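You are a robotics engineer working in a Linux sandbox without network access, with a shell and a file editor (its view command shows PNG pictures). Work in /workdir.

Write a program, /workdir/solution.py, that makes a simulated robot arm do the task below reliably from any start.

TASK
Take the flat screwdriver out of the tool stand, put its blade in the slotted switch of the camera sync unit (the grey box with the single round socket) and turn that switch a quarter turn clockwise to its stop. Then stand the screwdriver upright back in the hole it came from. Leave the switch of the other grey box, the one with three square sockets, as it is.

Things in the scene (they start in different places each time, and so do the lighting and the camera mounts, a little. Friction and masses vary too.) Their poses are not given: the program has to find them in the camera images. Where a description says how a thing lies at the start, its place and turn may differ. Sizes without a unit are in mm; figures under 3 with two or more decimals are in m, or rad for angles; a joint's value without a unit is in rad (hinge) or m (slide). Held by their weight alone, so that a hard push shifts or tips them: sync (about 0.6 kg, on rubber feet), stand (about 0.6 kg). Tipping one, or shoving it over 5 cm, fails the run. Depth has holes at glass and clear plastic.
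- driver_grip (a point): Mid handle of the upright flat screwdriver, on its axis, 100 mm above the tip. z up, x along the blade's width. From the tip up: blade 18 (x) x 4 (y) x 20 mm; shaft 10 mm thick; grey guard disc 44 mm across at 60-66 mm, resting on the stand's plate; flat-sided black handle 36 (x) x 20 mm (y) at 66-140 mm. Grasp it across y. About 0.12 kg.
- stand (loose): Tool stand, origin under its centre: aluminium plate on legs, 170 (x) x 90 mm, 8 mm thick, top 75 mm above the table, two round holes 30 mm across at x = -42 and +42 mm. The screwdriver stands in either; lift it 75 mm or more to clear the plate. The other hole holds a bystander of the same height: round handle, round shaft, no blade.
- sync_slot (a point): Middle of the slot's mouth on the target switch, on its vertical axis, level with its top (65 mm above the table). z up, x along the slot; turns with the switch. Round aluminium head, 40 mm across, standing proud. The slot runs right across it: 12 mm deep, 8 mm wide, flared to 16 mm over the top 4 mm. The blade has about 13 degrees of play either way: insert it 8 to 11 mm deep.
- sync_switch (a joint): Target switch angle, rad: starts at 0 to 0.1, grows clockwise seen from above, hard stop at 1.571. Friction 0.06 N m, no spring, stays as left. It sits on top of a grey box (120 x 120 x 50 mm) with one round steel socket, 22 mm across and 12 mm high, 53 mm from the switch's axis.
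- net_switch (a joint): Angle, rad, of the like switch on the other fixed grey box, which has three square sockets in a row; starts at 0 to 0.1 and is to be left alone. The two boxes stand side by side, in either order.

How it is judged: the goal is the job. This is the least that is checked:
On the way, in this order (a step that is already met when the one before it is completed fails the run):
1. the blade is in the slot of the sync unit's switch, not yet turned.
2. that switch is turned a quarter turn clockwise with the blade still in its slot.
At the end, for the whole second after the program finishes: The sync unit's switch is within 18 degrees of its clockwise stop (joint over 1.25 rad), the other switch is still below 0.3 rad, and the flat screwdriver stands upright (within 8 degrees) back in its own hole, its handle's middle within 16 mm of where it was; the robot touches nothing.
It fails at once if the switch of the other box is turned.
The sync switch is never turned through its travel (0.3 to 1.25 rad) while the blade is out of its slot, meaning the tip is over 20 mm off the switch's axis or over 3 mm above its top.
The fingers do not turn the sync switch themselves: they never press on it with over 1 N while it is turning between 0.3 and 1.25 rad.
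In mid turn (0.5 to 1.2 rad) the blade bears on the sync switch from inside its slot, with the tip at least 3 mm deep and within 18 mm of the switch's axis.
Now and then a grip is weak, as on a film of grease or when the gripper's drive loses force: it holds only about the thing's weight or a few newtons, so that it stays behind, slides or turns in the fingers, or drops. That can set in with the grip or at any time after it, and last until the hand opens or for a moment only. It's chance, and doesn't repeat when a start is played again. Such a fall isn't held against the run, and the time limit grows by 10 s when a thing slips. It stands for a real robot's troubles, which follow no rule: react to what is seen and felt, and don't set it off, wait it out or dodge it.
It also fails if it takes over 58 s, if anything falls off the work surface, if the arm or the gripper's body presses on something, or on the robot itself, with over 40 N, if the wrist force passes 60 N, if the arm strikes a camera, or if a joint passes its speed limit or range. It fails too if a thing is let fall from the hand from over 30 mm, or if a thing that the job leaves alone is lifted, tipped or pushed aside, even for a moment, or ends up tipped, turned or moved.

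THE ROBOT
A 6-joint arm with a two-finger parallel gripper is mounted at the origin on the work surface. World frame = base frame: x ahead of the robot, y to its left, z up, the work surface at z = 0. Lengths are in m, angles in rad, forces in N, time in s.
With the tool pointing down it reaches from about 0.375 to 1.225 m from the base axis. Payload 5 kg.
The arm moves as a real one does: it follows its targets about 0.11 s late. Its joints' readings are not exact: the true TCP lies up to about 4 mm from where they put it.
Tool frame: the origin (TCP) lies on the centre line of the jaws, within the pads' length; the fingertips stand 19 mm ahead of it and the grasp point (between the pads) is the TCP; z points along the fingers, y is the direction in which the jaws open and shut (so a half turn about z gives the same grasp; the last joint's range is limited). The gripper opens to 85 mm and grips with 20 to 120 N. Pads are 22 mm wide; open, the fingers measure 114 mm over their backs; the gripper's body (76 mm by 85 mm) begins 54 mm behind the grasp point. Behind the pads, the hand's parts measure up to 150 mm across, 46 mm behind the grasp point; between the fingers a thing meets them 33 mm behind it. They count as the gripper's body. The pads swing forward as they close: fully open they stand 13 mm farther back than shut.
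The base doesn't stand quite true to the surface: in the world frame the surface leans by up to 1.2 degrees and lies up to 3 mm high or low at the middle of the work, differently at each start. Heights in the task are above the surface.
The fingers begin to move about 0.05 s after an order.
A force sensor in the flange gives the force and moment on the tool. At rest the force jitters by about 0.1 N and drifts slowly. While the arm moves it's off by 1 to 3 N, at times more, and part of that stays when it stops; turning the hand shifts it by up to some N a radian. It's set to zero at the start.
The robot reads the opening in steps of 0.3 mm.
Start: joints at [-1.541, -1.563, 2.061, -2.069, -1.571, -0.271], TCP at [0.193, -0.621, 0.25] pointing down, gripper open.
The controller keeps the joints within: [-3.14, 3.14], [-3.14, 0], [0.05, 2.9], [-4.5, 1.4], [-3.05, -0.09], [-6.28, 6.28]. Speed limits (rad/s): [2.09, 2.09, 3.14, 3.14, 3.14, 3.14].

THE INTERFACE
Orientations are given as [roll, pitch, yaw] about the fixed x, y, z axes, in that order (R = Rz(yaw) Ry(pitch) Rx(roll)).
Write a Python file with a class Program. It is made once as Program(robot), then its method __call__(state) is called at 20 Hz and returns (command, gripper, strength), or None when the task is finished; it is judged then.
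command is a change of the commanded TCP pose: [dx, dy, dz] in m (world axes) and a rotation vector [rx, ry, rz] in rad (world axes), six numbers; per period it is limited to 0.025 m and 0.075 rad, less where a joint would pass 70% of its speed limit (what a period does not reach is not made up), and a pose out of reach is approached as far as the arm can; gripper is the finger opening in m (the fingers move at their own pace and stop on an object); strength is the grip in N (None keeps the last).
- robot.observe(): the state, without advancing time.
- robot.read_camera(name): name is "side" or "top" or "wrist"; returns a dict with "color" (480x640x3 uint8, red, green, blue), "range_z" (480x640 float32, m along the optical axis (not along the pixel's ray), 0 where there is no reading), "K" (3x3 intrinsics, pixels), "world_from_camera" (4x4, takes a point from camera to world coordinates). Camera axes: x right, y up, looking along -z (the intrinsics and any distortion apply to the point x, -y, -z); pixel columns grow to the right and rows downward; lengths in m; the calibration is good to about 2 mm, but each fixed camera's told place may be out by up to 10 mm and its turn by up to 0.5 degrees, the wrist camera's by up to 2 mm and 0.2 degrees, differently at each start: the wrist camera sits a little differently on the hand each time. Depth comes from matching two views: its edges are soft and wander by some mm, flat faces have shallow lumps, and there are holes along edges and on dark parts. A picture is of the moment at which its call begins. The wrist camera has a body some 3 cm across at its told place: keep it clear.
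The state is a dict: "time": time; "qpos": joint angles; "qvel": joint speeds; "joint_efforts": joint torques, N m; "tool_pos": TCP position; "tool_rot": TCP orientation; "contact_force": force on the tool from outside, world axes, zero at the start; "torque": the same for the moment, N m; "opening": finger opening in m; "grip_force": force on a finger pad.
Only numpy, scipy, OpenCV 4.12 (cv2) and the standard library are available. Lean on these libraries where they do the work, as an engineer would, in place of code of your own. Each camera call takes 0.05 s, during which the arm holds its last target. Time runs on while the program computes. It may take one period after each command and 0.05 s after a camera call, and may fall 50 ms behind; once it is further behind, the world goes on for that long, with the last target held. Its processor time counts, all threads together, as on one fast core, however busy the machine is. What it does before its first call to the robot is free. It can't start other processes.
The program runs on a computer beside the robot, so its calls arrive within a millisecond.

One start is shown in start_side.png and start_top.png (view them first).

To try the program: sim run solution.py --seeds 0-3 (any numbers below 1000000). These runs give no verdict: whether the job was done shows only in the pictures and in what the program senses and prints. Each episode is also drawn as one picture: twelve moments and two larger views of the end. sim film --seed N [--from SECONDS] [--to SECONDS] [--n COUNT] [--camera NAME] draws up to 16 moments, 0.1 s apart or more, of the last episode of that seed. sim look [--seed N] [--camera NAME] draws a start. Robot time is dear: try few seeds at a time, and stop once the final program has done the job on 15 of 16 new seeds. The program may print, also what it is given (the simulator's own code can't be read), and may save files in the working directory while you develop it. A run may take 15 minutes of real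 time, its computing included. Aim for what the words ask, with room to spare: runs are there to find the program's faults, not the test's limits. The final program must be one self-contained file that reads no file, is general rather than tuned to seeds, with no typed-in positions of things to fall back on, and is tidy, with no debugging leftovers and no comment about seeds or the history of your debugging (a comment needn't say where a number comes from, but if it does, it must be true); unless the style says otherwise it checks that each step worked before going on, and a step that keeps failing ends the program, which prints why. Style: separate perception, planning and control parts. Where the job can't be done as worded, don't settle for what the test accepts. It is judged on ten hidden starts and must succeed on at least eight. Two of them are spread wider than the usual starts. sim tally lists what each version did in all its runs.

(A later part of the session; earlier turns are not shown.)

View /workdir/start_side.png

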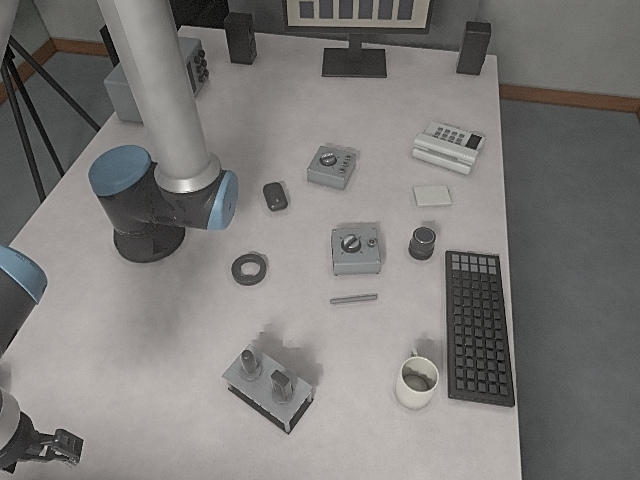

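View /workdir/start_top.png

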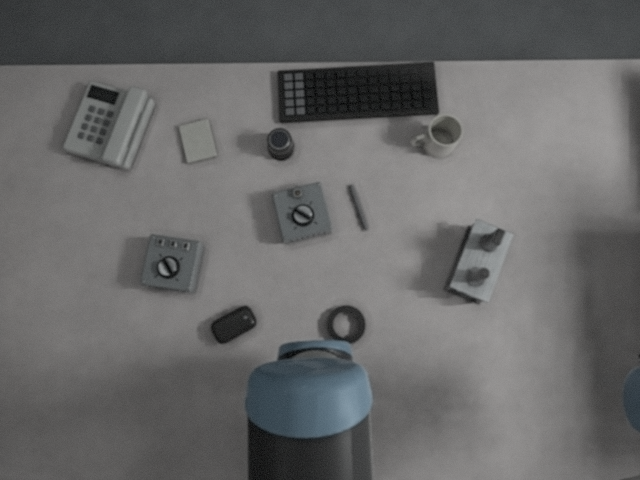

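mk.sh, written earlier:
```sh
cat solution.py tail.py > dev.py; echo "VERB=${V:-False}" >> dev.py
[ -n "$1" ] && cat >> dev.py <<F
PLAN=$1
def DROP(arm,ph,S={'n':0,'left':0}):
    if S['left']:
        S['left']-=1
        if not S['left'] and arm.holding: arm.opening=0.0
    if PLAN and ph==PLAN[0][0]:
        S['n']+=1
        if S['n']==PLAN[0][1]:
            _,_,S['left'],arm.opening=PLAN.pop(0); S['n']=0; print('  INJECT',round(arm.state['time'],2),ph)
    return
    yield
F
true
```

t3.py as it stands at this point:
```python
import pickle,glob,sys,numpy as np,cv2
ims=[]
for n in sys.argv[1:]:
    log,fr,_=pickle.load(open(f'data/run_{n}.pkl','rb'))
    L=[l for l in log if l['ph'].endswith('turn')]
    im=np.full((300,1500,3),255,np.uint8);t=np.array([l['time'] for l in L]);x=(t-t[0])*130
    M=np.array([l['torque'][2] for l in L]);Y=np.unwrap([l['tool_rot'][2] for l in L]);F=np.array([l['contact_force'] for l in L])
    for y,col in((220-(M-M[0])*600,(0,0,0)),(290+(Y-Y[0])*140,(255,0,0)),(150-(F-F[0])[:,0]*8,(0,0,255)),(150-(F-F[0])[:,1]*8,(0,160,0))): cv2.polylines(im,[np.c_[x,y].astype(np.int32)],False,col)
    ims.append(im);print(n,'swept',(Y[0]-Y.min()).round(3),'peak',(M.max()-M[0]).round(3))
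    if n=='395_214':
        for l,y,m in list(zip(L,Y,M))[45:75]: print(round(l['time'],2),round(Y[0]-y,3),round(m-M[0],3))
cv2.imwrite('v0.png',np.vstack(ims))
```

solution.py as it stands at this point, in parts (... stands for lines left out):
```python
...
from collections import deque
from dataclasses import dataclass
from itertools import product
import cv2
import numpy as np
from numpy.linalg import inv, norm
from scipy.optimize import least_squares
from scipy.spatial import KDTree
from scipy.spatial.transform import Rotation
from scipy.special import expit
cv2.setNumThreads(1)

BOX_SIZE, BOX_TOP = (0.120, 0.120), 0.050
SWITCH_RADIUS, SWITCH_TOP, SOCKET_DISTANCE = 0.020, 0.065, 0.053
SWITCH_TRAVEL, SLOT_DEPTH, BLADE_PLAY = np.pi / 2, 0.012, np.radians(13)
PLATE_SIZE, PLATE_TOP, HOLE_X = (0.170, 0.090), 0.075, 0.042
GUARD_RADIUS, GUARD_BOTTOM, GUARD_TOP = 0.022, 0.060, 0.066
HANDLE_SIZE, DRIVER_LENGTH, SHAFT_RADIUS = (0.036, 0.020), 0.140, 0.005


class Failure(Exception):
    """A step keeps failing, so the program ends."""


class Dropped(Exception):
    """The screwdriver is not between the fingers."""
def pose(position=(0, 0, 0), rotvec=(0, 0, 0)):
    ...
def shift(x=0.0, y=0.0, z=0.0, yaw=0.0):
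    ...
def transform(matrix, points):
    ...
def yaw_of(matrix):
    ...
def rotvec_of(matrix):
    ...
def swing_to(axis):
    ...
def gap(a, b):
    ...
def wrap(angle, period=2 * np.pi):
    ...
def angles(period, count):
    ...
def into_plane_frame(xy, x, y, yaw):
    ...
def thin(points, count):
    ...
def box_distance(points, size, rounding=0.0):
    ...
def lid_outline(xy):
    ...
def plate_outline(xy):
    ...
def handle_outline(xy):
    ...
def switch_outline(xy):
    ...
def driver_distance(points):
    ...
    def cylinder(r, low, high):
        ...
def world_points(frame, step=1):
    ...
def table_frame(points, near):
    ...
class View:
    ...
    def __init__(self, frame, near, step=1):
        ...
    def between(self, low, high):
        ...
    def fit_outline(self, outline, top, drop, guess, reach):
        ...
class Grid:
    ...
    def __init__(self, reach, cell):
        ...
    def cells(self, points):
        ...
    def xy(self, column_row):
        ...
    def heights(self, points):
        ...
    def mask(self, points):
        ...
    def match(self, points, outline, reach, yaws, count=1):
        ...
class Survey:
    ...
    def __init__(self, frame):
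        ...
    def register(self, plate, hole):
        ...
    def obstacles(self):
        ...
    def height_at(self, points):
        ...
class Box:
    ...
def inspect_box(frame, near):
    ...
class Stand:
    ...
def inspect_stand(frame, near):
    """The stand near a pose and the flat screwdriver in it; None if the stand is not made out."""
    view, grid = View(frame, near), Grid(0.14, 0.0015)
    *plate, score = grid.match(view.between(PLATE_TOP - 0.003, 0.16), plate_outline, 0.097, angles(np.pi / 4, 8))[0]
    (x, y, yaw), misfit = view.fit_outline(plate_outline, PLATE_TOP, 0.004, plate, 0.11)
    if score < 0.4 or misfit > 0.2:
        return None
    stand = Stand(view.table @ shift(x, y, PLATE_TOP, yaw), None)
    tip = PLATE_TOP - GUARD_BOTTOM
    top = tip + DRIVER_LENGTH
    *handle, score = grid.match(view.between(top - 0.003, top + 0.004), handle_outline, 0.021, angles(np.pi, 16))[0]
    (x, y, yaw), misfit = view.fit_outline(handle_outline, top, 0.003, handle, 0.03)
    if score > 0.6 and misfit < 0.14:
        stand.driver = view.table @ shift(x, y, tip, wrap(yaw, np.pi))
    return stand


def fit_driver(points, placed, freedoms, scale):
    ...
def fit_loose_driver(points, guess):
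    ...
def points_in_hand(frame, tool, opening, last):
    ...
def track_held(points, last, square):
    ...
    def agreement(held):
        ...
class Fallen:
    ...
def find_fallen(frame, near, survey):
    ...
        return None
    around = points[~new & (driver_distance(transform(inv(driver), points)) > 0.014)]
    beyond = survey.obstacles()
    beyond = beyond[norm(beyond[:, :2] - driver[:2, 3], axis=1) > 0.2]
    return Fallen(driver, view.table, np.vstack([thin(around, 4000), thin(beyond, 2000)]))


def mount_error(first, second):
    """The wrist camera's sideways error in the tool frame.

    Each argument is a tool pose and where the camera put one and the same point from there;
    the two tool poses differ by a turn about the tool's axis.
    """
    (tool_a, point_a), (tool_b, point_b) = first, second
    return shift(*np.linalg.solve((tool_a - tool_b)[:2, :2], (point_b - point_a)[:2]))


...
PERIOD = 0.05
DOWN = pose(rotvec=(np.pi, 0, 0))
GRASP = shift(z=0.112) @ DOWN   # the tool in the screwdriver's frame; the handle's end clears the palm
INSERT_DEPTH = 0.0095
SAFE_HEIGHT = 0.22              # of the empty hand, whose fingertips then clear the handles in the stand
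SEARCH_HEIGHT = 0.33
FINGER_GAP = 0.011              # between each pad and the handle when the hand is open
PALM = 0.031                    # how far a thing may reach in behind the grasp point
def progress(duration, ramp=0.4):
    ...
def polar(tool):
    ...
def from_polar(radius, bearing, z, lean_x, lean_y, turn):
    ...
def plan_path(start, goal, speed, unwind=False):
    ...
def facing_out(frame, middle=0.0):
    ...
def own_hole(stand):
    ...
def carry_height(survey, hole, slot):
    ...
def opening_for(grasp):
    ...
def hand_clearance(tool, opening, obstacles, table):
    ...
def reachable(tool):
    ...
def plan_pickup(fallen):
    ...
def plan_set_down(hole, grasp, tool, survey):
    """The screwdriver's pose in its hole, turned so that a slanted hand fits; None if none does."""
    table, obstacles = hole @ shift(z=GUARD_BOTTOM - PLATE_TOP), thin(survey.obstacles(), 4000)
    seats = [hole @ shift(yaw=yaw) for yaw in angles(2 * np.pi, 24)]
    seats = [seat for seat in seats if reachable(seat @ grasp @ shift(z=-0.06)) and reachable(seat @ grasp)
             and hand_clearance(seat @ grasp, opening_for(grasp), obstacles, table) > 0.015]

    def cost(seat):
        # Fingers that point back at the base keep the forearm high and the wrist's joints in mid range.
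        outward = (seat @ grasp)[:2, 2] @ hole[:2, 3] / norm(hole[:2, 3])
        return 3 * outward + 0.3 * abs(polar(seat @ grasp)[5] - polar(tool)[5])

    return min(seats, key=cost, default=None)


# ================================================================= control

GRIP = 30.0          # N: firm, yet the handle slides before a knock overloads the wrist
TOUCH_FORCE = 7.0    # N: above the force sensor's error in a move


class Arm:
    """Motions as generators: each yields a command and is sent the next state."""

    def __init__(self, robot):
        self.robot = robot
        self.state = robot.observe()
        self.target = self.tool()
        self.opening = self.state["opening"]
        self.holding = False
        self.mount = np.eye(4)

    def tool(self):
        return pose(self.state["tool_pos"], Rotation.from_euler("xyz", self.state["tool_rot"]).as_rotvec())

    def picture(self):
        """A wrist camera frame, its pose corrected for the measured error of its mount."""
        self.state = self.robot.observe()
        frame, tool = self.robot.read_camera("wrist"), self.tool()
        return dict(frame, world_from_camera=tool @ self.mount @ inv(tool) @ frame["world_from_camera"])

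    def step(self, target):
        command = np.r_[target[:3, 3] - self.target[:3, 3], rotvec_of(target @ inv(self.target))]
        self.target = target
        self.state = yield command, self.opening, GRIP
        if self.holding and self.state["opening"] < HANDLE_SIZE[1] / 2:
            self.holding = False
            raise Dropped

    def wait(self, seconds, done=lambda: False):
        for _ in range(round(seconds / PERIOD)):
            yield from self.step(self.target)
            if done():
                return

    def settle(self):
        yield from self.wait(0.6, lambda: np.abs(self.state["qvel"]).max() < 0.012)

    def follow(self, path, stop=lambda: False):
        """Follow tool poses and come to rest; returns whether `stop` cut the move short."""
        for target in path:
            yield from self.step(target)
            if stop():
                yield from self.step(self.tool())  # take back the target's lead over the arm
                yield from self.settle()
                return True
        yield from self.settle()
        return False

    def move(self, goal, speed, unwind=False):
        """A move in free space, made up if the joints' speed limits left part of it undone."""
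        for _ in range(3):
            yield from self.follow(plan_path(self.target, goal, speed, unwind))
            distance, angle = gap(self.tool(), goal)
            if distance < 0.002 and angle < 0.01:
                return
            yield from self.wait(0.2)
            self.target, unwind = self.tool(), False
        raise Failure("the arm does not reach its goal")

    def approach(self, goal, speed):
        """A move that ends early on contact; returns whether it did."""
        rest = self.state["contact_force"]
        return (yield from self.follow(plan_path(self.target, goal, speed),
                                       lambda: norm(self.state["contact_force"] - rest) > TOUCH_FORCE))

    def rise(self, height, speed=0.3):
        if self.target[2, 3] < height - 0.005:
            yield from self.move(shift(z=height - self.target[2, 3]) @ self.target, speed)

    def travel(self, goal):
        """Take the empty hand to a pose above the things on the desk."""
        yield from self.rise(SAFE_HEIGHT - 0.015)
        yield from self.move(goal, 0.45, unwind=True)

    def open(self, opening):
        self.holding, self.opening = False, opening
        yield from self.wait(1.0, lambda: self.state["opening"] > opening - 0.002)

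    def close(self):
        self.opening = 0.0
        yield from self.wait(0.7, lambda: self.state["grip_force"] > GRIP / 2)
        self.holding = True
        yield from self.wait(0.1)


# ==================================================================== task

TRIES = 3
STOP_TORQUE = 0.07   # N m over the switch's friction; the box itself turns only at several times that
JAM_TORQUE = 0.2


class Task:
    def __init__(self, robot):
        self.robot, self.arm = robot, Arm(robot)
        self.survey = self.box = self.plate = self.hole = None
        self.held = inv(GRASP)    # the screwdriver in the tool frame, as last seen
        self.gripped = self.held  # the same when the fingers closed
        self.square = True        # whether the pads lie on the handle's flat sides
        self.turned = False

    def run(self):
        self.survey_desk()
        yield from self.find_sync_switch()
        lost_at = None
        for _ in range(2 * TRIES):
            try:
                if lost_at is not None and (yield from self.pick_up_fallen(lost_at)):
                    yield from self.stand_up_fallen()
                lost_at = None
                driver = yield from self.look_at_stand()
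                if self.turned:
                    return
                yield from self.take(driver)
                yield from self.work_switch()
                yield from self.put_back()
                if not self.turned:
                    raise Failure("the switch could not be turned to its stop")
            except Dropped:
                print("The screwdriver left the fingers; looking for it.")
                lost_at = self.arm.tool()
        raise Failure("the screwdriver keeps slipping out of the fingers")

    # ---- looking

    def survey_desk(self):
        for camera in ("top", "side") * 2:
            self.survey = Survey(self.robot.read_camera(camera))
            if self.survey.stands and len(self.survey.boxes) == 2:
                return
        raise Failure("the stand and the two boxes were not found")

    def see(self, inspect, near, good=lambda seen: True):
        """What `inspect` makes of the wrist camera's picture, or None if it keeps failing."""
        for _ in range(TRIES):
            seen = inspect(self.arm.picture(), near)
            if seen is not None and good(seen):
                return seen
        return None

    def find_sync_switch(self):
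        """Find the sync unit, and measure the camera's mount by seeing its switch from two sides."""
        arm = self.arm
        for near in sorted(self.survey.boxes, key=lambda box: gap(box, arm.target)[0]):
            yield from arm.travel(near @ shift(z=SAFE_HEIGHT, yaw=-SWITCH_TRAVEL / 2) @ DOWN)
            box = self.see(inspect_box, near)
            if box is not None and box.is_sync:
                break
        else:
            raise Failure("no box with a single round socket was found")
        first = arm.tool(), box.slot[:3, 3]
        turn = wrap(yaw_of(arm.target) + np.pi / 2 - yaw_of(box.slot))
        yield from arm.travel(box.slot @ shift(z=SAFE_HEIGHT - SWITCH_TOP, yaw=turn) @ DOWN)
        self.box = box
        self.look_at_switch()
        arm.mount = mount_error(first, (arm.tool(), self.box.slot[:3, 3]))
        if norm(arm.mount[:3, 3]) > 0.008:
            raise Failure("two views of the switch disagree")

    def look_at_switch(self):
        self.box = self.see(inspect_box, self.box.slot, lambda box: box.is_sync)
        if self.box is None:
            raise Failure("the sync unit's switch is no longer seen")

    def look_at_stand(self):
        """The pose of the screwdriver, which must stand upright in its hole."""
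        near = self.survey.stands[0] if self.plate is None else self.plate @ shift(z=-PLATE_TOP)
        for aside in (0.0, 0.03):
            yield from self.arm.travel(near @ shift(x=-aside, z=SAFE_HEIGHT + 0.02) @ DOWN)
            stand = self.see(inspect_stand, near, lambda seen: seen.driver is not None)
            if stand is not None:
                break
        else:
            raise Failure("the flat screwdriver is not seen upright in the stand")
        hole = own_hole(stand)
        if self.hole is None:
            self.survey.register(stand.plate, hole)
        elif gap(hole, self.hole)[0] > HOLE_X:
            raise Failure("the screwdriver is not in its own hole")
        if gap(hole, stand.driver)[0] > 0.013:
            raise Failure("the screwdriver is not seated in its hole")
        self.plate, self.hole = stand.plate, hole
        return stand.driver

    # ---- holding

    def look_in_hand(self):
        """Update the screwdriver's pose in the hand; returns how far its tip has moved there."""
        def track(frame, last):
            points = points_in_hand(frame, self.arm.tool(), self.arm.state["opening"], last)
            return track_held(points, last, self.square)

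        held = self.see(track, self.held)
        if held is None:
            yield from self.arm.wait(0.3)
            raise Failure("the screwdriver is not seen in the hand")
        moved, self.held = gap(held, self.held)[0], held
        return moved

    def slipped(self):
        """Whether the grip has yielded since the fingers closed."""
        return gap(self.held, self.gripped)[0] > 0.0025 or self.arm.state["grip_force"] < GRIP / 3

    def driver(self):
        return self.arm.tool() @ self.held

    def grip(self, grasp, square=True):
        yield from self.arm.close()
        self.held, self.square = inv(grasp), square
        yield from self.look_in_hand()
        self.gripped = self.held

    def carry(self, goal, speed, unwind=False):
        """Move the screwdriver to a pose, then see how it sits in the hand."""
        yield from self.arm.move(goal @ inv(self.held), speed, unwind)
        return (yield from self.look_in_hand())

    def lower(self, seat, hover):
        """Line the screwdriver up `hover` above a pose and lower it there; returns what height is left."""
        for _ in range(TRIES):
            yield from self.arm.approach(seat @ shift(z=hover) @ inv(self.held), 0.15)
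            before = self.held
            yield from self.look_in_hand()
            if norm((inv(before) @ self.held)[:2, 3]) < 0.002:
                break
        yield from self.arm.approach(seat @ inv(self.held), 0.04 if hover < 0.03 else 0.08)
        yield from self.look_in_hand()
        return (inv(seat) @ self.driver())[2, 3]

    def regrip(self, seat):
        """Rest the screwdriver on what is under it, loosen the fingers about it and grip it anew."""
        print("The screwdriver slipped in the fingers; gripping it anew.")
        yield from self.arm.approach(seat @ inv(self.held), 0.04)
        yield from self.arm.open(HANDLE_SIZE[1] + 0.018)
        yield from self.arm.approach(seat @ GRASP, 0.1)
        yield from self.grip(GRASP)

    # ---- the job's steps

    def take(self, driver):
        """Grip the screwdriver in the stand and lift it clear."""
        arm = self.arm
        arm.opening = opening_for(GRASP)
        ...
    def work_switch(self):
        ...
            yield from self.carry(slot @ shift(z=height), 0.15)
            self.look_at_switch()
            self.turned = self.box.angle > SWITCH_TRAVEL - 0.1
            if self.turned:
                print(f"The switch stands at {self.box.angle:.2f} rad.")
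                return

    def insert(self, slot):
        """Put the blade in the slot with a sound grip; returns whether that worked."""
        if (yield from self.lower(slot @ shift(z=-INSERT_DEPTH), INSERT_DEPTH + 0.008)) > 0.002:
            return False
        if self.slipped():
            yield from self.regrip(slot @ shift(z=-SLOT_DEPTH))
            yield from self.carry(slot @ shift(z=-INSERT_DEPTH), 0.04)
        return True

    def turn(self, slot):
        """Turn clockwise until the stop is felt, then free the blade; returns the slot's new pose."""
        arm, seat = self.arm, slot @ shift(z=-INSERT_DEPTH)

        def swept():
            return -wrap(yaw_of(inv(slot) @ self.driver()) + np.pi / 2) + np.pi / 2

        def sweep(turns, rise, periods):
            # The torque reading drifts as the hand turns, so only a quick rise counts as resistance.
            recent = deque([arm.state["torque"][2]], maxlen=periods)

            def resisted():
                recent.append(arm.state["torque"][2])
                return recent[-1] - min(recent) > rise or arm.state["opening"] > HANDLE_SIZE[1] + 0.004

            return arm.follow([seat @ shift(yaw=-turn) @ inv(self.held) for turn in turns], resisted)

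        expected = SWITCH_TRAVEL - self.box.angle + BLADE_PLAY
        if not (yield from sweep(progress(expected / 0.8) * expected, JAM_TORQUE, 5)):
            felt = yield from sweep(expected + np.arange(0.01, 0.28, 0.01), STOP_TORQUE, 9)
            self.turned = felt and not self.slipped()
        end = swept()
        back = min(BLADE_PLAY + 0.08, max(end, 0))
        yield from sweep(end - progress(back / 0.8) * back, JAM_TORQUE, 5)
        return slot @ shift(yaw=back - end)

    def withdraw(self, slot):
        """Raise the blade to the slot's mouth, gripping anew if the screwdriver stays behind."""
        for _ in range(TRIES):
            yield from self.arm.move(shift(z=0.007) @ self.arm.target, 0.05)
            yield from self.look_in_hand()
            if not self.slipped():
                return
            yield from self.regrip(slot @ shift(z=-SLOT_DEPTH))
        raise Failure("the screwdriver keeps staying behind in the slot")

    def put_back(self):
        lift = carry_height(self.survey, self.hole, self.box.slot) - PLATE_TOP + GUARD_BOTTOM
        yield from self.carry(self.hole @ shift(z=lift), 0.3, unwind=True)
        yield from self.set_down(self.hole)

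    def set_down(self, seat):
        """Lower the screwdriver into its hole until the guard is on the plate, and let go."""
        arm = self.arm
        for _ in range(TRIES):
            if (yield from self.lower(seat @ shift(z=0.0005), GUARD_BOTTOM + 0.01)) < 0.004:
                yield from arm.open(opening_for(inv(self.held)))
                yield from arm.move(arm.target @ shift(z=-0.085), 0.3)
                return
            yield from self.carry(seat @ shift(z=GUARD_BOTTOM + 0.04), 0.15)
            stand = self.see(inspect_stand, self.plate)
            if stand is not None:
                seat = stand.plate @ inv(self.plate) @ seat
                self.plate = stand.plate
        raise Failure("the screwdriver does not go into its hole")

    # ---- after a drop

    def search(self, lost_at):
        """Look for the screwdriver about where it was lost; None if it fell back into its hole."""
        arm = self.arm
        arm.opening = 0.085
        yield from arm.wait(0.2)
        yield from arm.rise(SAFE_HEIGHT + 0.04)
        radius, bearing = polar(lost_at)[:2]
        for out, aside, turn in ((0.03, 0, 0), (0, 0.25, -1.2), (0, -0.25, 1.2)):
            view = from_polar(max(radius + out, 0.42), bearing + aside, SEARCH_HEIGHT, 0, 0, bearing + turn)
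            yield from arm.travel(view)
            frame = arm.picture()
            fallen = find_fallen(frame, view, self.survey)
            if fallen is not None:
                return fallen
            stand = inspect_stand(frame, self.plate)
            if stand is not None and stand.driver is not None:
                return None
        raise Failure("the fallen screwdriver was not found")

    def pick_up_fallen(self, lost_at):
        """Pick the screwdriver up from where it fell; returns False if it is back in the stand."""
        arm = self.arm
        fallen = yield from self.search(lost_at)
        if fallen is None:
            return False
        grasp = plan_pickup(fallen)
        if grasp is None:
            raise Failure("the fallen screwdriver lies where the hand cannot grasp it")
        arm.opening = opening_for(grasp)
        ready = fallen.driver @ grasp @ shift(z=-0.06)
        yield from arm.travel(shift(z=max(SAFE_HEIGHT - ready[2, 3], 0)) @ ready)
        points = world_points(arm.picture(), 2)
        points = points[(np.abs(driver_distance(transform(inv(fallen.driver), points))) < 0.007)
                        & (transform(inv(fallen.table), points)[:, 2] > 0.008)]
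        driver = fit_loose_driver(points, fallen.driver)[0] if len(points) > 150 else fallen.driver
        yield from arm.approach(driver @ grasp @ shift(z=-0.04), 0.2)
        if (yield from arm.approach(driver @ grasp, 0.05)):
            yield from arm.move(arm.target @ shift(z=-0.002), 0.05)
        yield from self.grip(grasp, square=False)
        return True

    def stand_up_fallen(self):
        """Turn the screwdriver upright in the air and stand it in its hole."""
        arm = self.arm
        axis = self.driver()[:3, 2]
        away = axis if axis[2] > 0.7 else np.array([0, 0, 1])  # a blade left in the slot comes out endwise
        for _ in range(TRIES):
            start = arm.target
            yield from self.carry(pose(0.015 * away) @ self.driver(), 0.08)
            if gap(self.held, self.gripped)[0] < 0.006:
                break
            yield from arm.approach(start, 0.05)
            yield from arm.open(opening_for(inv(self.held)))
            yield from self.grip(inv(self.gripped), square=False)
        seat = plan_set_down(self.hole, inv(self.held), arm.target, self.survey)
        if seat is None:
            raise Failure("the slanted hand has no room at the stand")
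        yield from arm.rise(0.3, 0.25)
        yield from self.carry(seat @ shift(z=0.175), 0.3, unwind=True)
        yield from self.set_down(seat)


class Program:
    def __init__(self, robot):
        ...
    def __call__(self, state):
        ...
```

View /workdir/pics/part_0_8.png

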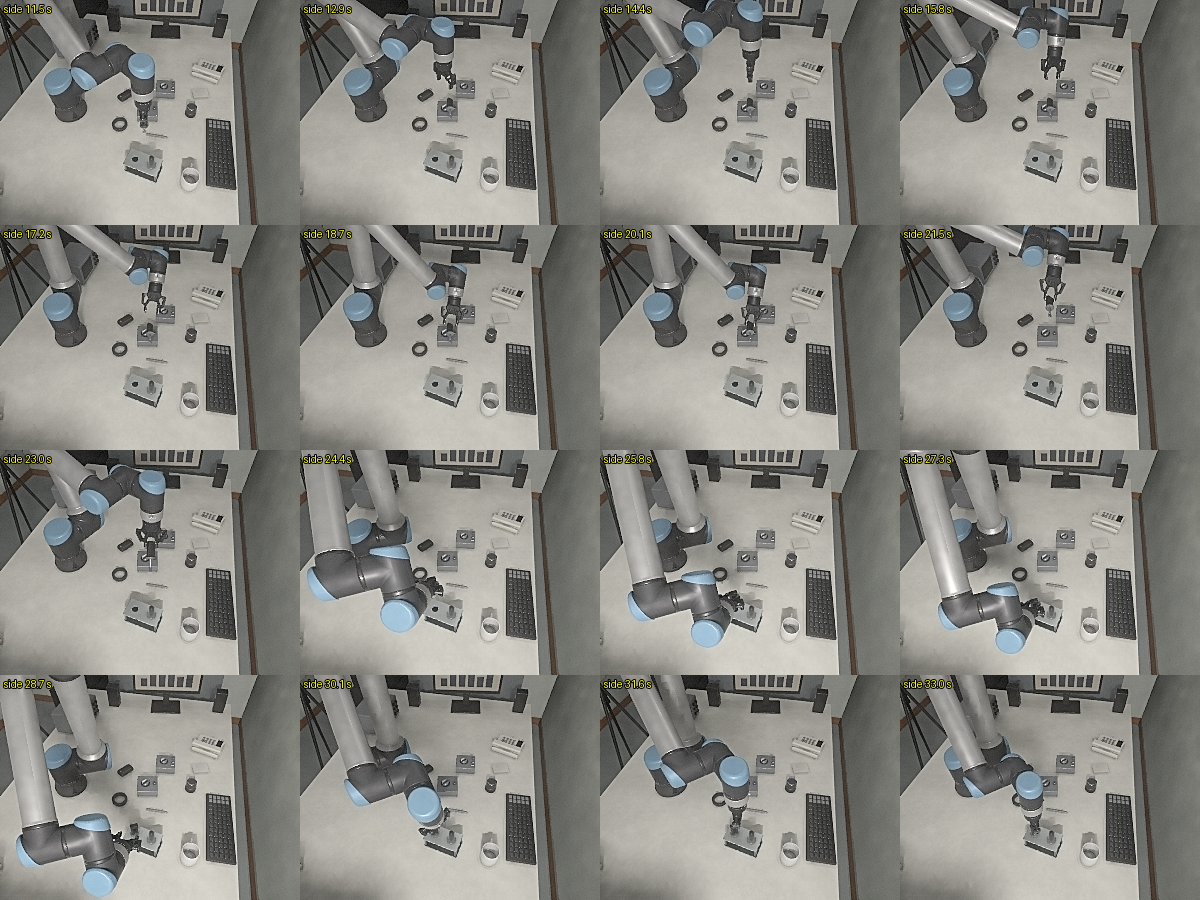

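```bash
cd /workdir; rm -f data/run_[0-9]*; sh mk.sh; sim run dev.py --seeds 10-21 | grep -v drawn
```

```text
seed 10: ran (29.11 s, 0.76 s of it while the program computed)
  peaks (forces smoothed over 0.04 s; joint_speed as a share of its limit): {'wrist_N': 2.56, 'joint_speed': 0.43}
  printed:
    The switch stands at 1.56 rad.
    Done: the switch is at its stop and the screwdriver stands in its hole.
    524_319 mount [1.9 1.8] q0 0.06 box moved [-0.5 -0.2] -0.7 deg stand moved [-0.1  0.1] driver [-0.6  0.9] carry 0.117
seed 11: ran (27.45 s, 0.75 s of it while the program computed)
  peaks (forces smoothed over 0.04 s; joint_speed as a share of its limit): {'wrist_N': 3.06, 'joint_speed': 0.54}
  printed:
    The switch stands at 1.59 rad.
    Done: the switch is at its stop and the screwdriver stands in its hole.
    449_149 mount [ 2.9 -0.6] q0 0.08 box moved [-0.5  0. ] 0.0 deg stand moved [-0.1  0.3] driver [-0.3  0.6] carry 0.119
seed 12: ran (33.32 s, 0.87 s of it while the program computed)
  peaks (forces smoothed over 0.04 s; joint_speed as a share of its limit): {'wrist_N': 2.8, 'joint_speed': 0.43}
  printed:
    The switch stands at 1.58 rad.
    Done: the switch is at its stop and the screwdriver stands in its hole.
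    614_269 mount [0.5 1.1] q0 0.00 box moved [-1.  -0.3] -1.7 deg stand moved [0.1 0. ] driver [-1.   0.7] carry 0.121
seed 13: ran (32.27 s, 0.82 s of it while the program computed)
  peaks (forces smoothed over 0.04 s; joint_speed as a share of its limit): {'wrist_N': 3.12, 'joint_speed': 0.43}
  printed:
    The switch stands at 1.56 rad.
    Done: the switch is at its stop and the screwdriver stands in its hole.
    484_244 mount [ 0.7 -0.7] q0 0.04 box moved [-0.7 -0.3] -0.2 deg stand moved [0.3 0.1] driver [-0.8  1. ] carry 0.117
seed 14: ran (35.47 s, 0.82 s of it while the program computed)
  peaks (forces smoothed over 0.04 s; joint_speed as a share of its limit): {'wrist_N': 3.07, 'joint_speed': 0.44}
  printed:
    The switch stands at 1.58 rad.
    Done: the switch is at its stop and the screwdriver stands in its hole.
    459_314 mount [1.8 0.2] q0 0.10 box moved [-0.2  0.2] 0.3 deg stand moved [0.1 0.3] driver [-0.8  0.5] carry 0.195
seed 15: ran (28.47 s, 0.77 s of it while the program computed)
  peaks (forces smoothed over 0.04 s; joint_speed as a share of its limit): {'wrist_N': 8.98, 'joint_speed': 0.47}
  printed:
    The switch stands at 1.56 rad.
    Done: the switch is at its stop and the screwdriver stands in its hole.
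    529_149 mount [1.5 2.4] q0 0.00 box moved [-0.4 -0.2] -0.5 deg stand moved [ 0.1 -0. ] driver [-0.7 -0.1] carry 0.116
seed 16: ran (33.13 s, 0.88 s of it while the program computed)
  peaks (forces smoothed over 0.04 s; joint_speed as a share of its limit): {'wrist_N': 3.53, 'joint_speed': 0.53}
  printed:
    The switch stands at 1.55 rad.
    Done: the switch is at its stop and the screwdriver stands in its hole.
    585_414 mount [2.4 0.6] q0 0.08 box moved [-0.4 -0.2] -0.3 deg stand moved [ 0.2 -0.3] driver [-0.9  1. ] carry 0.117
seed 17: ran (29.24 s, 0.74 s of it while the program computed)
  peaks (forces smoothed over 0.04 s; joint_speed as a share of its limit): {'wrist_N': 2.94, 'joint_speed': 0.44}
  printed:
    The switch stands at 1.58 rad.
    Done: the switch is at its stop and the screwdriver stands in its hole.
    364_314 mount [-0.3  0.2] q0 0.03 box moved [-0.1  0.2] -0.1 deg stand moved [0.2 0.2] driver [-0.2  1.4] carry 0.117
seed 18: ran (32.39 s, 0.84 s of it while the program computed)
  peaks (forces smoothed over 0.04 s; joint_speed as a share of its limit): {'wrist_N': 3.52, 'joint_speed': 0.5}
  printed:
    The switch stands at 1.55 rad.
    Done: the switch is at its stop and the screwdriver stands in its hole.
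    605_214 mount [ 2.2 -0.1] q0 0.09 box moved [-0.5 -0.3] -0.2 deg stand moved [ 0. -0.] driver [-0.4  0.2] carry 0.114
seed 19: ran (30.28 s, 0.83 s of it while the program computed)
  peaks (forces smoothed over 0.04 s; joint_speed as a share of its limit): {'wrist_N': 3.11, 'joint_speed': 0.43}
  printed:
    The switch stands at 1.56 rad.
    Done: the switch is at its stop and the screwdriver stands in its hole.
    485_164 mount [1.2 1.4] q0 0.07 box moved [-0.3 -0.2] -0.1 deg stand moved [-0.   0.1] driver [-0.6  0.6] carry 0.115
seed 20: ran (32.46 s, 0.86 s of it while the program computed)
  peaks (forces smoothed over 0.04 s; joint_speed as a share of its limit): {'wrist_N': 3.4, 'joint_speed': 0.55}
  printed:
    The switch stands at 1.57 rad.
    Done: the switch is at its stop and the screwdriver stands in its hole.
    459_184 mount [1.  0.4] q0 0.08 box moved [-0.3 -0.5] -0.3 deg stand moved [-0.2 -0. ] driver [-1.1  1.3] carry 0.116
seed 21: ran (32.07 s, 0.72 s of it while the program computed)
  peaks (forces smoothed over 0.04 s; joint_speed as a share of its limit): {'wrist_N': 2.61, 'joint_speed': 0.43}
  printed:
    The switch stands at 1.57 rad.
    Done: the switch is at its stop and the screwdriver stands in its hole.
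    585_394 mount [0.3 0. ] q0 0.04 box moved [-0.5 -0.2] -0.3 deg stand moved [ 0.2 -0.1] driver [-0.9  0.9] carry 0.181
12 run
```

```bash
cd /workdir; cat > t5.py <<'E'
import pickle,sys,numpy as np,cv2
def plot(log,W=1800,H=470,t0=7):
    im=np.full((H,W,3),255,np.uint8);t=np.array([l['time'] for l in log]);k=t>t0;x=((t-t0)/(t[-1]-t0)*(W-1)).astype(int)
    F=np.array([l['contact_force'] for l in log]);M=np.array([l['torque'] for l in log])
    i0=[l['ph'] for l in log].index('take/grip')
    for y,sc,off,col in[(F[:,0]-F[i0,0],8,160,(0,0,255)),(F[:,1]-F[i0,1],8,160,(0,160,0)),(F[:,2]-F[i0,2],8,160,(255,0,0)),(M[:,2]-M[i0,2],300,320,(0,0,0)),(np.array([l['grip_force'] for l in log]),2,460,(255,0,255)),(np.array([l['opening'] for l in log]),1000,460,(0,128,255))]:
        cv2.line(im,(0,off),(W,off),(200,200,200));cv2.polylines(im,[np.c_[x,off-y*sc][k].astype(np.int32)],False,col)
    n=0
    for i in range(1,len(log)):
        if log[i]['ph']!=log[i-1]['ph']: n+=1;cv2.line(im,(x[i],0),(x[i],H),(200,200,200));cv2.putText(im,log[i]['ph'].split('/')[-1],(x[i],12+12*(n%3)),0,0.45,(0,0,0))
    return im
cv2.imwrite('v1.png',np.vstack([plot(pickle.load(open(f'data/run_{n}.pkl','rb'))[0]) for n in sys.argv[1:]]))
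E
python3 t5.py 529_149 614_269 459_314; sim tally
```

View /workdir/v1.png

```bash
cd /workdir; ls pics | tail -30
```

```text
version 1, cap.py: 8 runs, on seeds 0-7; peak wrist force 0 N, highest fall 0 mm, largest shift of a thing to be left alone 0 mm
version 2, ex1.py: 4 runs, on seeds 0-3; peak wrist force 2 N, highest fall 0 mm, largest shift of a thing to be left alone 0 mm
version 3, ex2.py: 4 runs, on seeds 0-3; peak wrist force 6 N, highest fall 0 mm, largest shift of a thing to be left alone 1 mm
version 4, dev.py: 4 runs, on seeds 4-7; peak wrist force 3 N, highest fall 0 mm, largest shift of a thing to be left alone 1 mm
version 5, dev.py: 2 runs, on seeds 8-9; peak wrist force 3 N, highest fall 91 mm, largest shift of a thing to be left alone 537 mm
version 6, dev.py: 2 runs, on seeds 8-9; peak wrist force 4 N, highest fall 74 mm, largest shift of a thing to be left alone 515 mm
version 7, dev.py: 12 runs, on seeds 10-21; peak wrist force 9 N, highest fall 0 mm, largest shift of a thing to be left alone 2 mm
The program as it stands hasn't run.
```

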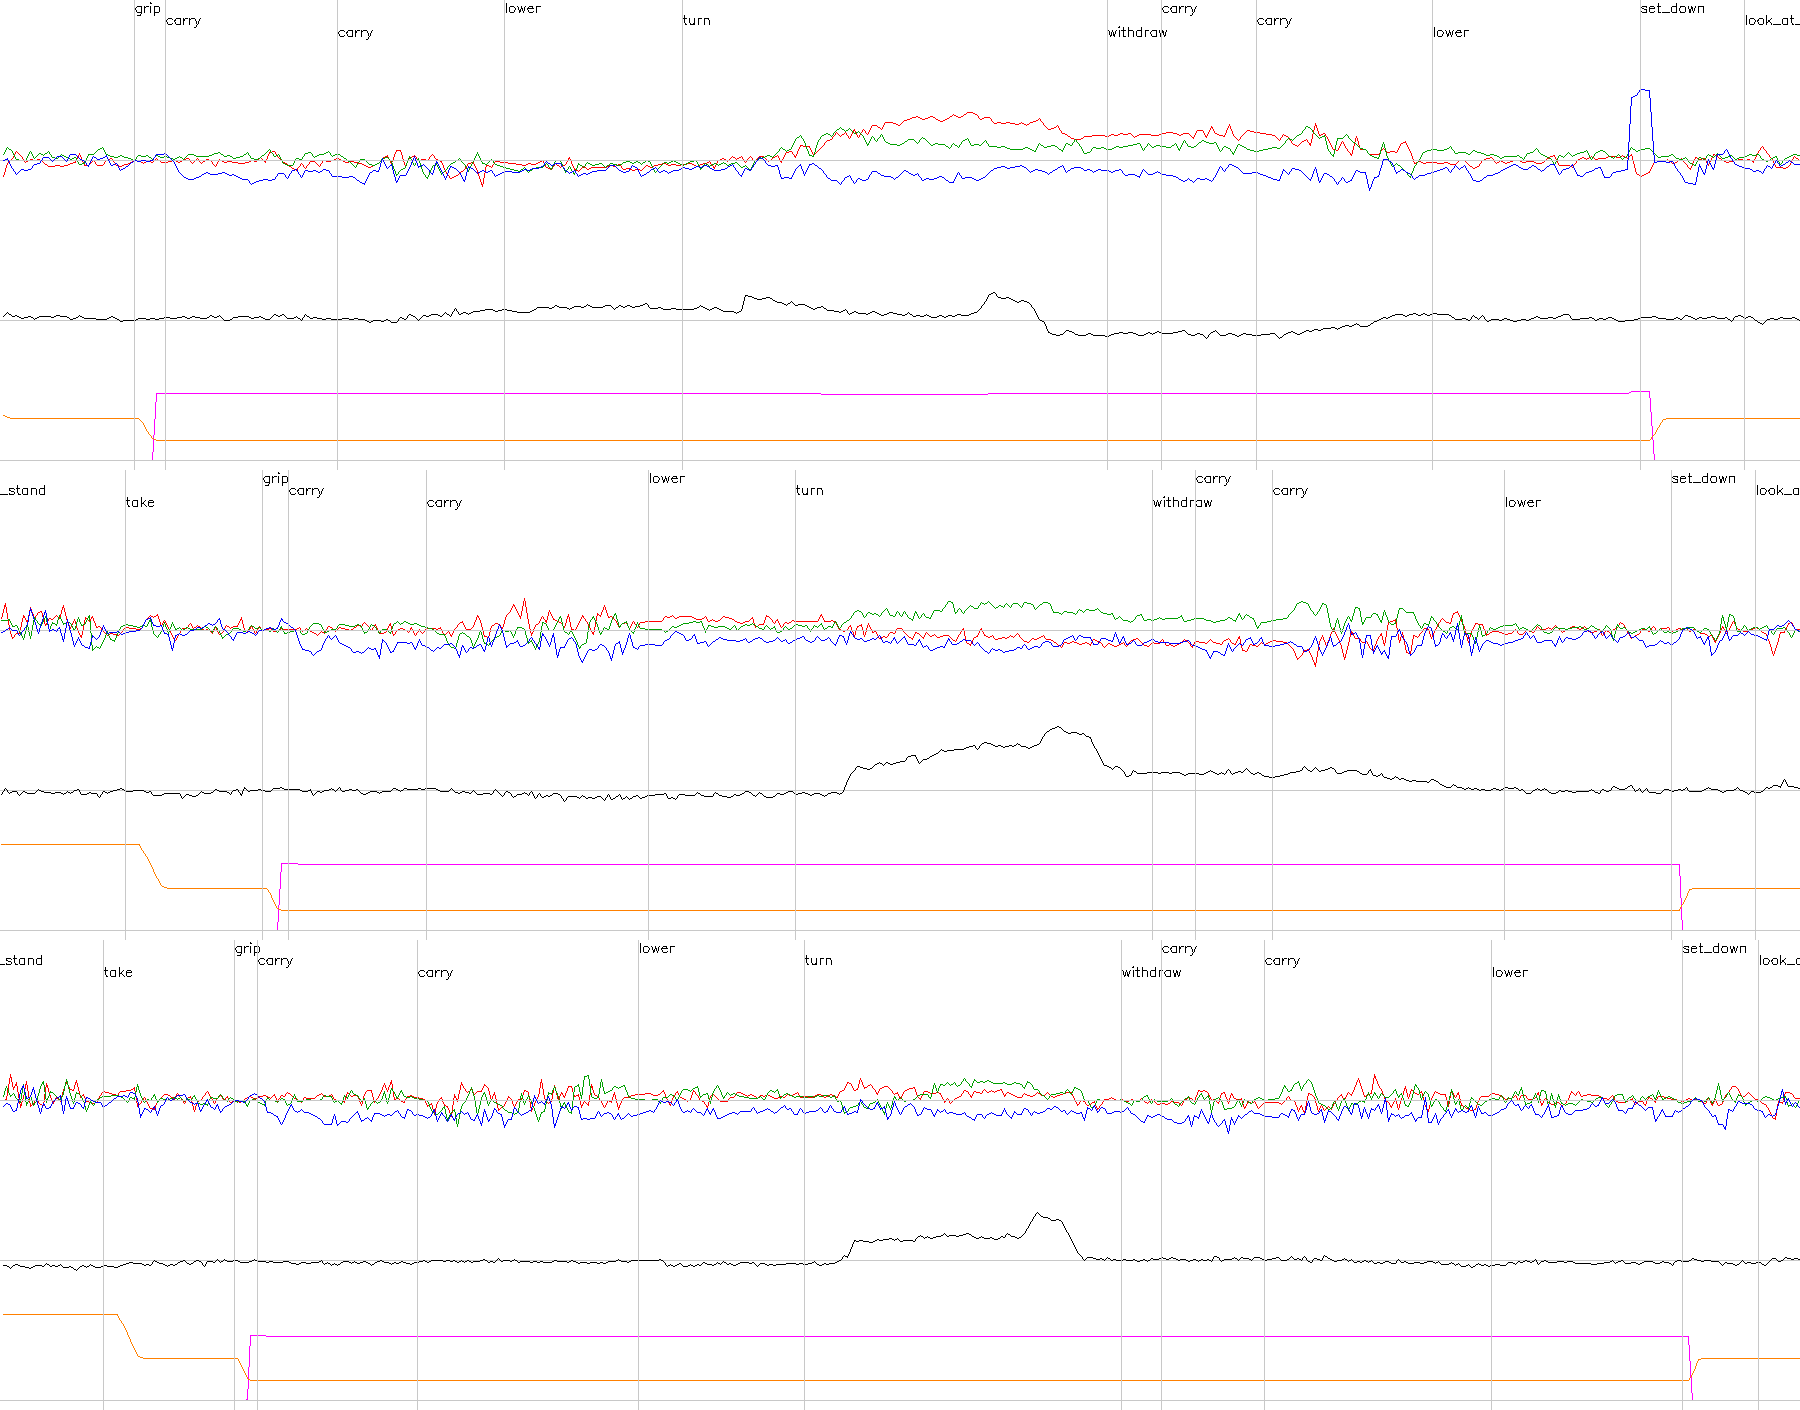

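```text
film_12_0.png
film_12_1.png
film_12_2.png
film_12_3.png
film_16_0.png
film_16_1.png
film_16_2.png
film_16_3.png
film_20_4.png
film_20_5.png
film_20_6.png
film_20_7.png
film_22_8.png
film_22_9.png
film_24_8.png
film_24_9.png
film_36_10.png
film_36_11.png
film_36_12.png
film_36_13.png
film_36_14.png
film_36_15.png
film_36_16.png
film_36_17.png
film_36_18.png
film_36_19.png
film_36_20.png
film_36_21.png
part_0_8.png
```

```bash
cd /workdir; python3 - <<'E'
s=open('solution.py').read()
def rep(a,b,new):
    global s
    i=s.index(a);j=s.index(b,i);s=s[:i]+new+s[j:]
def sub(a,b):
    global s
    assert a in s,a
    s=s.replace(a,b)
sub("STOP_TORQUE = 0.07   # N m over the switch's friction; the box itself turns only at several times that\nJAM_TORQUE = 0.2","STOP_TORQUE = 0.05   # N m over the switch's friction; not much more turns the whole box\nJAM_TORQUE = 0.2     # N m; well over the step when the blade takes up its play")
sub("np.arange(0.01, 0.28, 0.01)","np.arange(0.008, 0.2, 0.008)")
sub("STOP_TORQUE, 9)","STOP_TORQUE, 11)")
rep("    # ---- the job's steps","    def insert(",'''    def lift_out(self, seat, depth, height):
        """Lift the screwdriver out of a hole `depth` deep, gripping anew where it does not follow."""
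        for _ in range(TRIES + 1):
            yield from self.carry(seat @ shift(z=min(0.8 * depth, 0.025)), 0.15)
            if not self.slipped():
                yield from self.carry(seat @ shift(z=height), 0.15)
                if not self.slipped():
                    return
                yield from self.lower(seat @ shift(z=0.002), depth)
            yield from self.regrip(seat)
        raise Failure("the screwdriver keeps slipping as it is lifted")

    # ---- the job's steps

    def take(self, driver):
        """Grip the screwdriver in the stand and lift it clear."""
        arm = self.arm
        arm.opening = opening_for(GRASP)
        yield from arm.move(driver @ shift(z=0.06) @ GRASP, 0.3)
        if (yield from arm.approach(driver @ GRASP, 0.15)):
            raise Failure("the hand met something on its way down to the handle")
        yield from self.grip(GRASP)
        yield from self.lift_out(self.hole, GUARD_BOTTOM, self.carry_height - STANDING_TIP)

    def work_switch(self):
        """Turn the switch until it is seen at its stop, and leave the blade well above it."""
        height = self.carry_height - SWITCH_TOP
        yield from self.carry(facing_out(self.box.slot, np.pi / 4) @ shift(z=height), 0.3, unwind=True)
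        self.look_at_switch()
        for _ in range(TRIES):
            slot = facing_out(self.box.slot, yaw_of(self.driver()))
            if (yield from self.insert(slot)):
                slot = yield from self.turn(slot)
                yield from self.lift_out(slot @ shift(z=-SLOT_DEPTH), SLOT_DEPTH, SLOT_DEPTH + height)
            else:
                yield from self.carry(slot @ shift(z=height), 0.15)
            self.look_at_switch()
            self.turned = self.box.angle > SWITCH_TRAVEL - 0.08
            if self.turned:
                print(f"The switch is seen at {self.box.angle:.2f} rad.")
                return

''')
rep("    def withdraw(","    def set_down(",'''    def put_back(self):
        yield from self.carry(self.hole @ shift(z=self.carry_height - STANDING_TIP), 0.3, unwind=True)
        yield from self.set_down(self.hole)

''')
sub("INSERT_DEPTH + 0.008))","INSERT_DEPTH))")
sub("self.lower(seat @ shift(z=0.0005), GUARD_BOTTOM + 0.01)","self.lower(seat @ shift(z=0.001), GUARD_BOTTOM)")
rep("    def lower(","    def regrip(",'''    def lower(self, seat, depth):
        """Line the tip up over a hole and lower it `depth` deep to `seat`; returns what height is left."""
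        for _ in range(TRIES):
            yield from self.arm.approach(seat @ shift(z=depth + 0.009) @ inv(self.held), 0.15)
            before = self.held
            yield from self.look_in_hand()
            if norm((inv(before) @ self.held)[:2, 3]) < 0.002:
                break
        yield from self.arm.approach(seat @ inv(self.held), 0.04 if depth <= SLOT_DEPTH else 0.08)
        yield from self.look_in_hand()
        return (inv(seat) @ self.driver())[2, 3]

''')
sub("HANDLE_SIZE, DRIVER_LENGTH, SHAFT_RADIUS = (0.036, 0.020), 0.140, 0.005\n","HANDLE_SIZE, DRIVER_LENGTH, SHAFT_RADIUS = (0.036, 0.020), 0.140, 0.005\nSTANDING_TIP = PLATE_TOP - GUARD_BOTTOM  # the tip's height above the table in the stand\n")
sub("    tip = PLATE_TOP - GUARD_BOTTOM\n    top = tip + DRIVER_LENGTH","    top = STANDING_TIP + DRIVER_LENGTH")
sub("shift(x, y, tip, wrap","shift(x, y, STANDING_TIP, wrap")
sub("hole @ shift(z=GUARD_BOTTOM - PLATE_TOP)","hole @ shift(z=-STANDING_TIP)")
sub("self.survey = self.box = self.plate = self.hole = None","self.survey = self.box = self.plate = self.hole = self.carry_height = None")
sub("            self.survey.register(stand.plate, hole)\n","            self.survey.register(stand.plate, hole)\n            self.carry_height = carry_height(self.survey, hole, self.box.slot)\n")
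rep("    def search(","    def stand_up_fallen(",'''    def search(self, lost_at):
        """Look for the screwdriver about where it was lost."""
        self.arm.opening = 0.085
        radius, bearing, *_, turn = polar(lost_at)
        for out, aside, twist in ((0.04, 0, 0), (0, 0.25, -1.2), (0, -0.25, 1.2)):
            view = from_polar(max(radius + out, 0.42), bearing + aside, SEARCH_HEIGHT, 0, 0, turn + twist)
            yield from self.arm.travel(view)
            fallen = find_fallen(self.arm.picture(), view, self.survey)
            if fallen is not None:
                return fallen
        raise Failure("the fallen screwdriver was not found")

    def recover(self, lost_at):
        """Get a dropped screwdriver back into its hole."""
        fallen = yield from self.search(lost_at)
        if fallen.driver[2, 2] < 0.98 or gap(fallen.driver, self.hole)[0] > 0.013:
            yield from self.pick_up_fallen(fallen)
            yield from self.stand_up_fallen()

    def pick_up_fallen(self, fallen):
        arm = self.arm
        grasp = plan_pickup(fallen)
        if grasp is None:
            raise Failure("the fallen screwdriver lies where the hand cannot grasp it")
        arm.opening = opening_for(grasp)
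        ready = fallen.driver @ grasp @ shift(z=-0.05)
        yield from arm.travel(shift(z=max(SAFE_HEIGHT - ready[2, 3], 0)) @ ready)
        if (yield from arm.approach(ready, 0.25)):
            raise Failure("the hand met something on its way to the fallen screwdriver")
        if (yield from arm.approach(refit_fallen(arm.picture(), fallen) @ grasp, 0.07)):
            yield from arm.move(arm.target @ shift(z=-0.002), 0.05)
        yield from self.grip(grasp, square=False)

''')
sub('''                if lost_at is not None and (yield from self.pick_up_fallen(lost_at)):
                    yield from self.stand_up_fallen()
''','''                if lost_at is not None:
                    yield from self.recover(lost_at)
''')
sub("def mount_error(",'''def refit_fallen(frame, fallen):
    """A fallen screwdriver's pose, improved with a picture from close by."""
    points = world_points(frame, 2)
    points = points[(np.abs(driver_distance(transform(inv(fallen.driver), points))) < 0.007)
                    & (transform(inv(fallen.table), points)[:, 2] > 0.008)]
    return fit_loose_driver(points, fallen.driver)[0] if len(points) > 150 else fallen.driver


def mount_error(''')
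open('solution.py','w').write(s)
E
V=True sh mk.sh "[('take/lift_out/carry',1,30,0.0215),('work_switch/carry',12,1,0.0215),('work_switch/lift_out/carry',1,15,0.0215),('put_back/carry',12,1,0.0215)]"; sim run dev.py --seeds 22-23
```

```text
seed 22: ran (38.25 s, 0.9 s of it while the program computed)
  peaks (forces smoothed over 0.04 s; joint_speed as a share of its limit): {'wrist_N': 5.66, 'joint_speed': 0.43}
  printed:
      box (array([542. ,  84.5,  61. ]), np.float64(0.089), np.float64(1.461), False)
      box (array([555.5, 355.3,  59.4]), np.float64(0.077), np.float64(0.892), True)
      box (array([555.5, 353. ,  59.3]), np.float64(0.082), np.float64(0.89), True)
      stand (array([ 563.3, -248.1,   72.7]), array([ 604.4, -257.9,   12.2]))
      11.0 take/grip/lih [-0.4  0.   0.4] 0.1 grip 32.5 19.6
      INJECT 10.96 take/lift_out/carry
      11.7 take/lift_out/carry/lih [ -0.   -0.  -24.2] 0.1 grip 0.0 21.5
    The screwdriver slipped in the fingers; gripping it anew.
      13.4 take/lift_out/regrip/grip/lih [0.9 0.  0.4] -0.0 grip 30.8 19.6
      14.2 take/lift_out/carry/lih [0.6 0.  0.4] 0.1 grip 30.6 19.6
      15.3 take/lift_out/carry/lih [0.7 0.  0.3] 0.0 grip 30.6 19.6
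      INJECT 15.86 work_switch/carry
      18.0 work_switch/carry/lih [  0.8  -0.  -19.4] 0.1 grip 32.5 19.6
      box (array([556.7, 354.1,  59.3]), np.float64(0.074), np.float64(0.891), True)
      18.9 work_switch/insert/lower/lih [  0.5  -0.  -19.4] 0.2 grip 32.5 19.6
      19.9 work_switch/insert/lower/lih [  0.6  -0.  -19.4] 0.2 grip 32.5 19.6
    The screwdriver slipped in the fingers; gripping it anew.
      21.5 work_switch/insert/regrip/grip/lih [0.4 0.  0.5] 0.2 grip 33.5 19.6
      21.9 work_switch/insert/carry/lih [0.1 0.  0.5] 0.3 grip 33.1 19.6
      INJECT 26.66 work_switch/lift_out/carry
      27.1 work_switch/lift_out/carry/lih [ 0.4 -0.  -8.4] 0.4 grip 0.0 21.5
    The screwdriver slipped in the fingers; gripping it anew.
      28.5 work_switch/lift_out/regrip/grip/lih [0.4 0.  0.6] 0.0 grip 33.7 19.6
      29.1 work_switch/lift_out/carry/lih [0.4 0.  0.5] 0.0 grip 33.3 19.6
      30.0 work_switch/lift_out/carry/lih [0.6 0.  0.5] -0.0 grip 33.3 19.6
      box (array([556.4, 353.3,  59.3]), np.float64(1.572), np.float64(0.888), True)
    The switch is seen at 1.57 rad.
      INJECT 30.74 put_back/carry
      32.9 put_back/carry/lih [  0.2  -0.  -18.6] 0.1 grip 32.4 19.6
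      33.5 put_back/set_down/lower/lih [  0.4  -0.  -18.7] 0.1 grip 32.4 19.6
      35.0 put_back/set_down/lower/lih [  0.3  -0.  -18.6] 0.1 grip 32.4 19.6
      stand (array([ 563.2, -248.4,   72.6]), array([ 604. , -256.7,   12.2]))
    Done: the switch is at its stop and the screwdriver stands in its hole.
    560_259 mount [1.7 0.2] q0 0.08 box moved [-0.3 -0.7] -0.2 deg stand moved [-0.1 -0.3] driver [-0.4  1.2] carry 0.114
    grip changes [(11.11, 'take/lift_out/carry', 0.0, 21.5), (15.96, 'work_switch/carry', 0.0, 21.5), (16.01, 'work_switch/carry', 32.5, 19.6), (26.76, 'work_switch/lift_out/carry', 0.0, 21.5), (30.84, 'put_back/carry', 0.0, 21.5), (30.89, 'put_back/carry', 32.4, 19.6)]
seed 23: ran (37.04 s, 0.74 s of it while the program computed)
  peaks (forces smoothed over 0.04 s; joint_speed as a share of its limit): {'wrist_N': 2.69, 'joint_speed': 0.42}
  printed:
      box (array([440.8, 183.3,  67.3]), np.float64(0.063), np.float64(0.509), True)
      box (array([440. , 181.3,  67.2]), np.float64(0.088), np.float64(0.513), True)
      stand (array([ 549.1, -297.7,   83.1]), array([ 585.9, -320.7,   23.2]))
      9.6 take/grip/lih [-0.3 -0.  -0.2] 0.4 grip 33.0 19.6
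      INJECT 9.55 take/lift_out/carry
      10.3 take/lift_out/carry/lih [  0.4  -0.  -25.4] 0.5 grip 0.0 21.5
    The screwdriver slipped in the fingers; gripping it anew.
      11.9 take/lift_out/regrip/grip/lih [ 1.3 -0.  -0.2] 0.2 grip 32.0 19.6
      12.7 take/lift_out/carry/lih [ 1.8 -0.  -0.2] -0.1 grip 31.7 19.6
      13.8 take/lift_out/carry/lih [ 1.4 -0.  -0.3] 0.1 grip 31.7 19.6
      INJECT 14.45 work_switch/carry
      16.6 work_switch/carry/lih [  1.1  -0.  -19.5] 0.4 grip 33.1 19.3
      box (array([441.1, 181.6,  67.2]), np.float64(0.073), np.float64(0.509), True)
      17.4 work_switch/insert/lower/lih [  1.1  -0.  -19.4] 0.5 grip 33.1 19.3
      18.5 work_switch/insert/lower/lih [  1.5  -0.  -19.5] 0.2 grip 33.1 19.3
    The screwdriver slipped in the fingers; gripping it anew.
      20.2 work_switch/insert/regrip/grip/lih [ 0.  -0.  -0.1] 0.1 grip 33.6 19.6
      20.6 work_switch/insert/carry/lih [-0.1 -0.  -0.1] 0.1 grip 33.3 19.6
      INJECT 25.43 work_switch/lift_out/carry
      25.9 work_switch/lift_out/carry/lih [-0.2  0.  -9.7] 0.4 grip 0.0 21.5
    The screwdriver slipped in the fingers; gripping it anew.
      27.3 work_switch/lift_out/regrip/grip/lih [ 0.1 -0.  -0.1] 0.4 grip 33.5 19.6
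      27.9 work_switch/lift_out/carry/lih [-0.1 -0.  -0.1] 0.5 grip 33.4 19.6
      28.9 work_switch/lift_out/carry/lih [ 0.4 -0.  -0.1] 0.2 grip 33.3 19.6
      box (array([440.7, 181.2,  67.2]), np.float64(1.584), np.float64(0.51), True)
    The switch is seen at 1.58 rad.
      INJECT 29.61 put_back/carry
      31.8 put_back/carry/lih [ -0.6  -0.  -19.3] 0.5 grip 33.1 19.3
      32.4 put_back/set_down/lower/lih [ -0.4  -0.  -19.3] 0.4 grip 33.1 19.3
      33.8 put_back/set_down/lower/lih [ -0.4  -0.  -19.3] 0.4 grip 33.1 19.3
      stand (array([ 549.1, -297.8,   83. ]), array([ 584.9, -319.6,   23.1]))
    Done: the switch is at its stop and the screwdriver stands in its hole.
    549_314 mount [1.6 0.1] q0 0.06 box moved [-0.4 -0.3] 0.0 deg stand moved [-0.1 -0. ] driver [-1.   1.1] carry 0.116
    grip changes [(9.7, 'take/lift_out/carry', 0.0, 21.5), (14.55, 'work_switch/carry', 0.0, 21.5), (14.6, 'work_switch/carry', 33.1, 19.3), (25.52, 'work_switch/lift_out/carry', 0.0, 21.5), (29.71, 'put_back/carry', 0.0, 21.5), (29.76, 'put_back/carry', 33.0, 19.3)]
seed 22 drawn, picture: /workdir/pics/film_38_22.png
seed 23 drawn, picture: /workdir/pics/film_38_23.png
2 run
```

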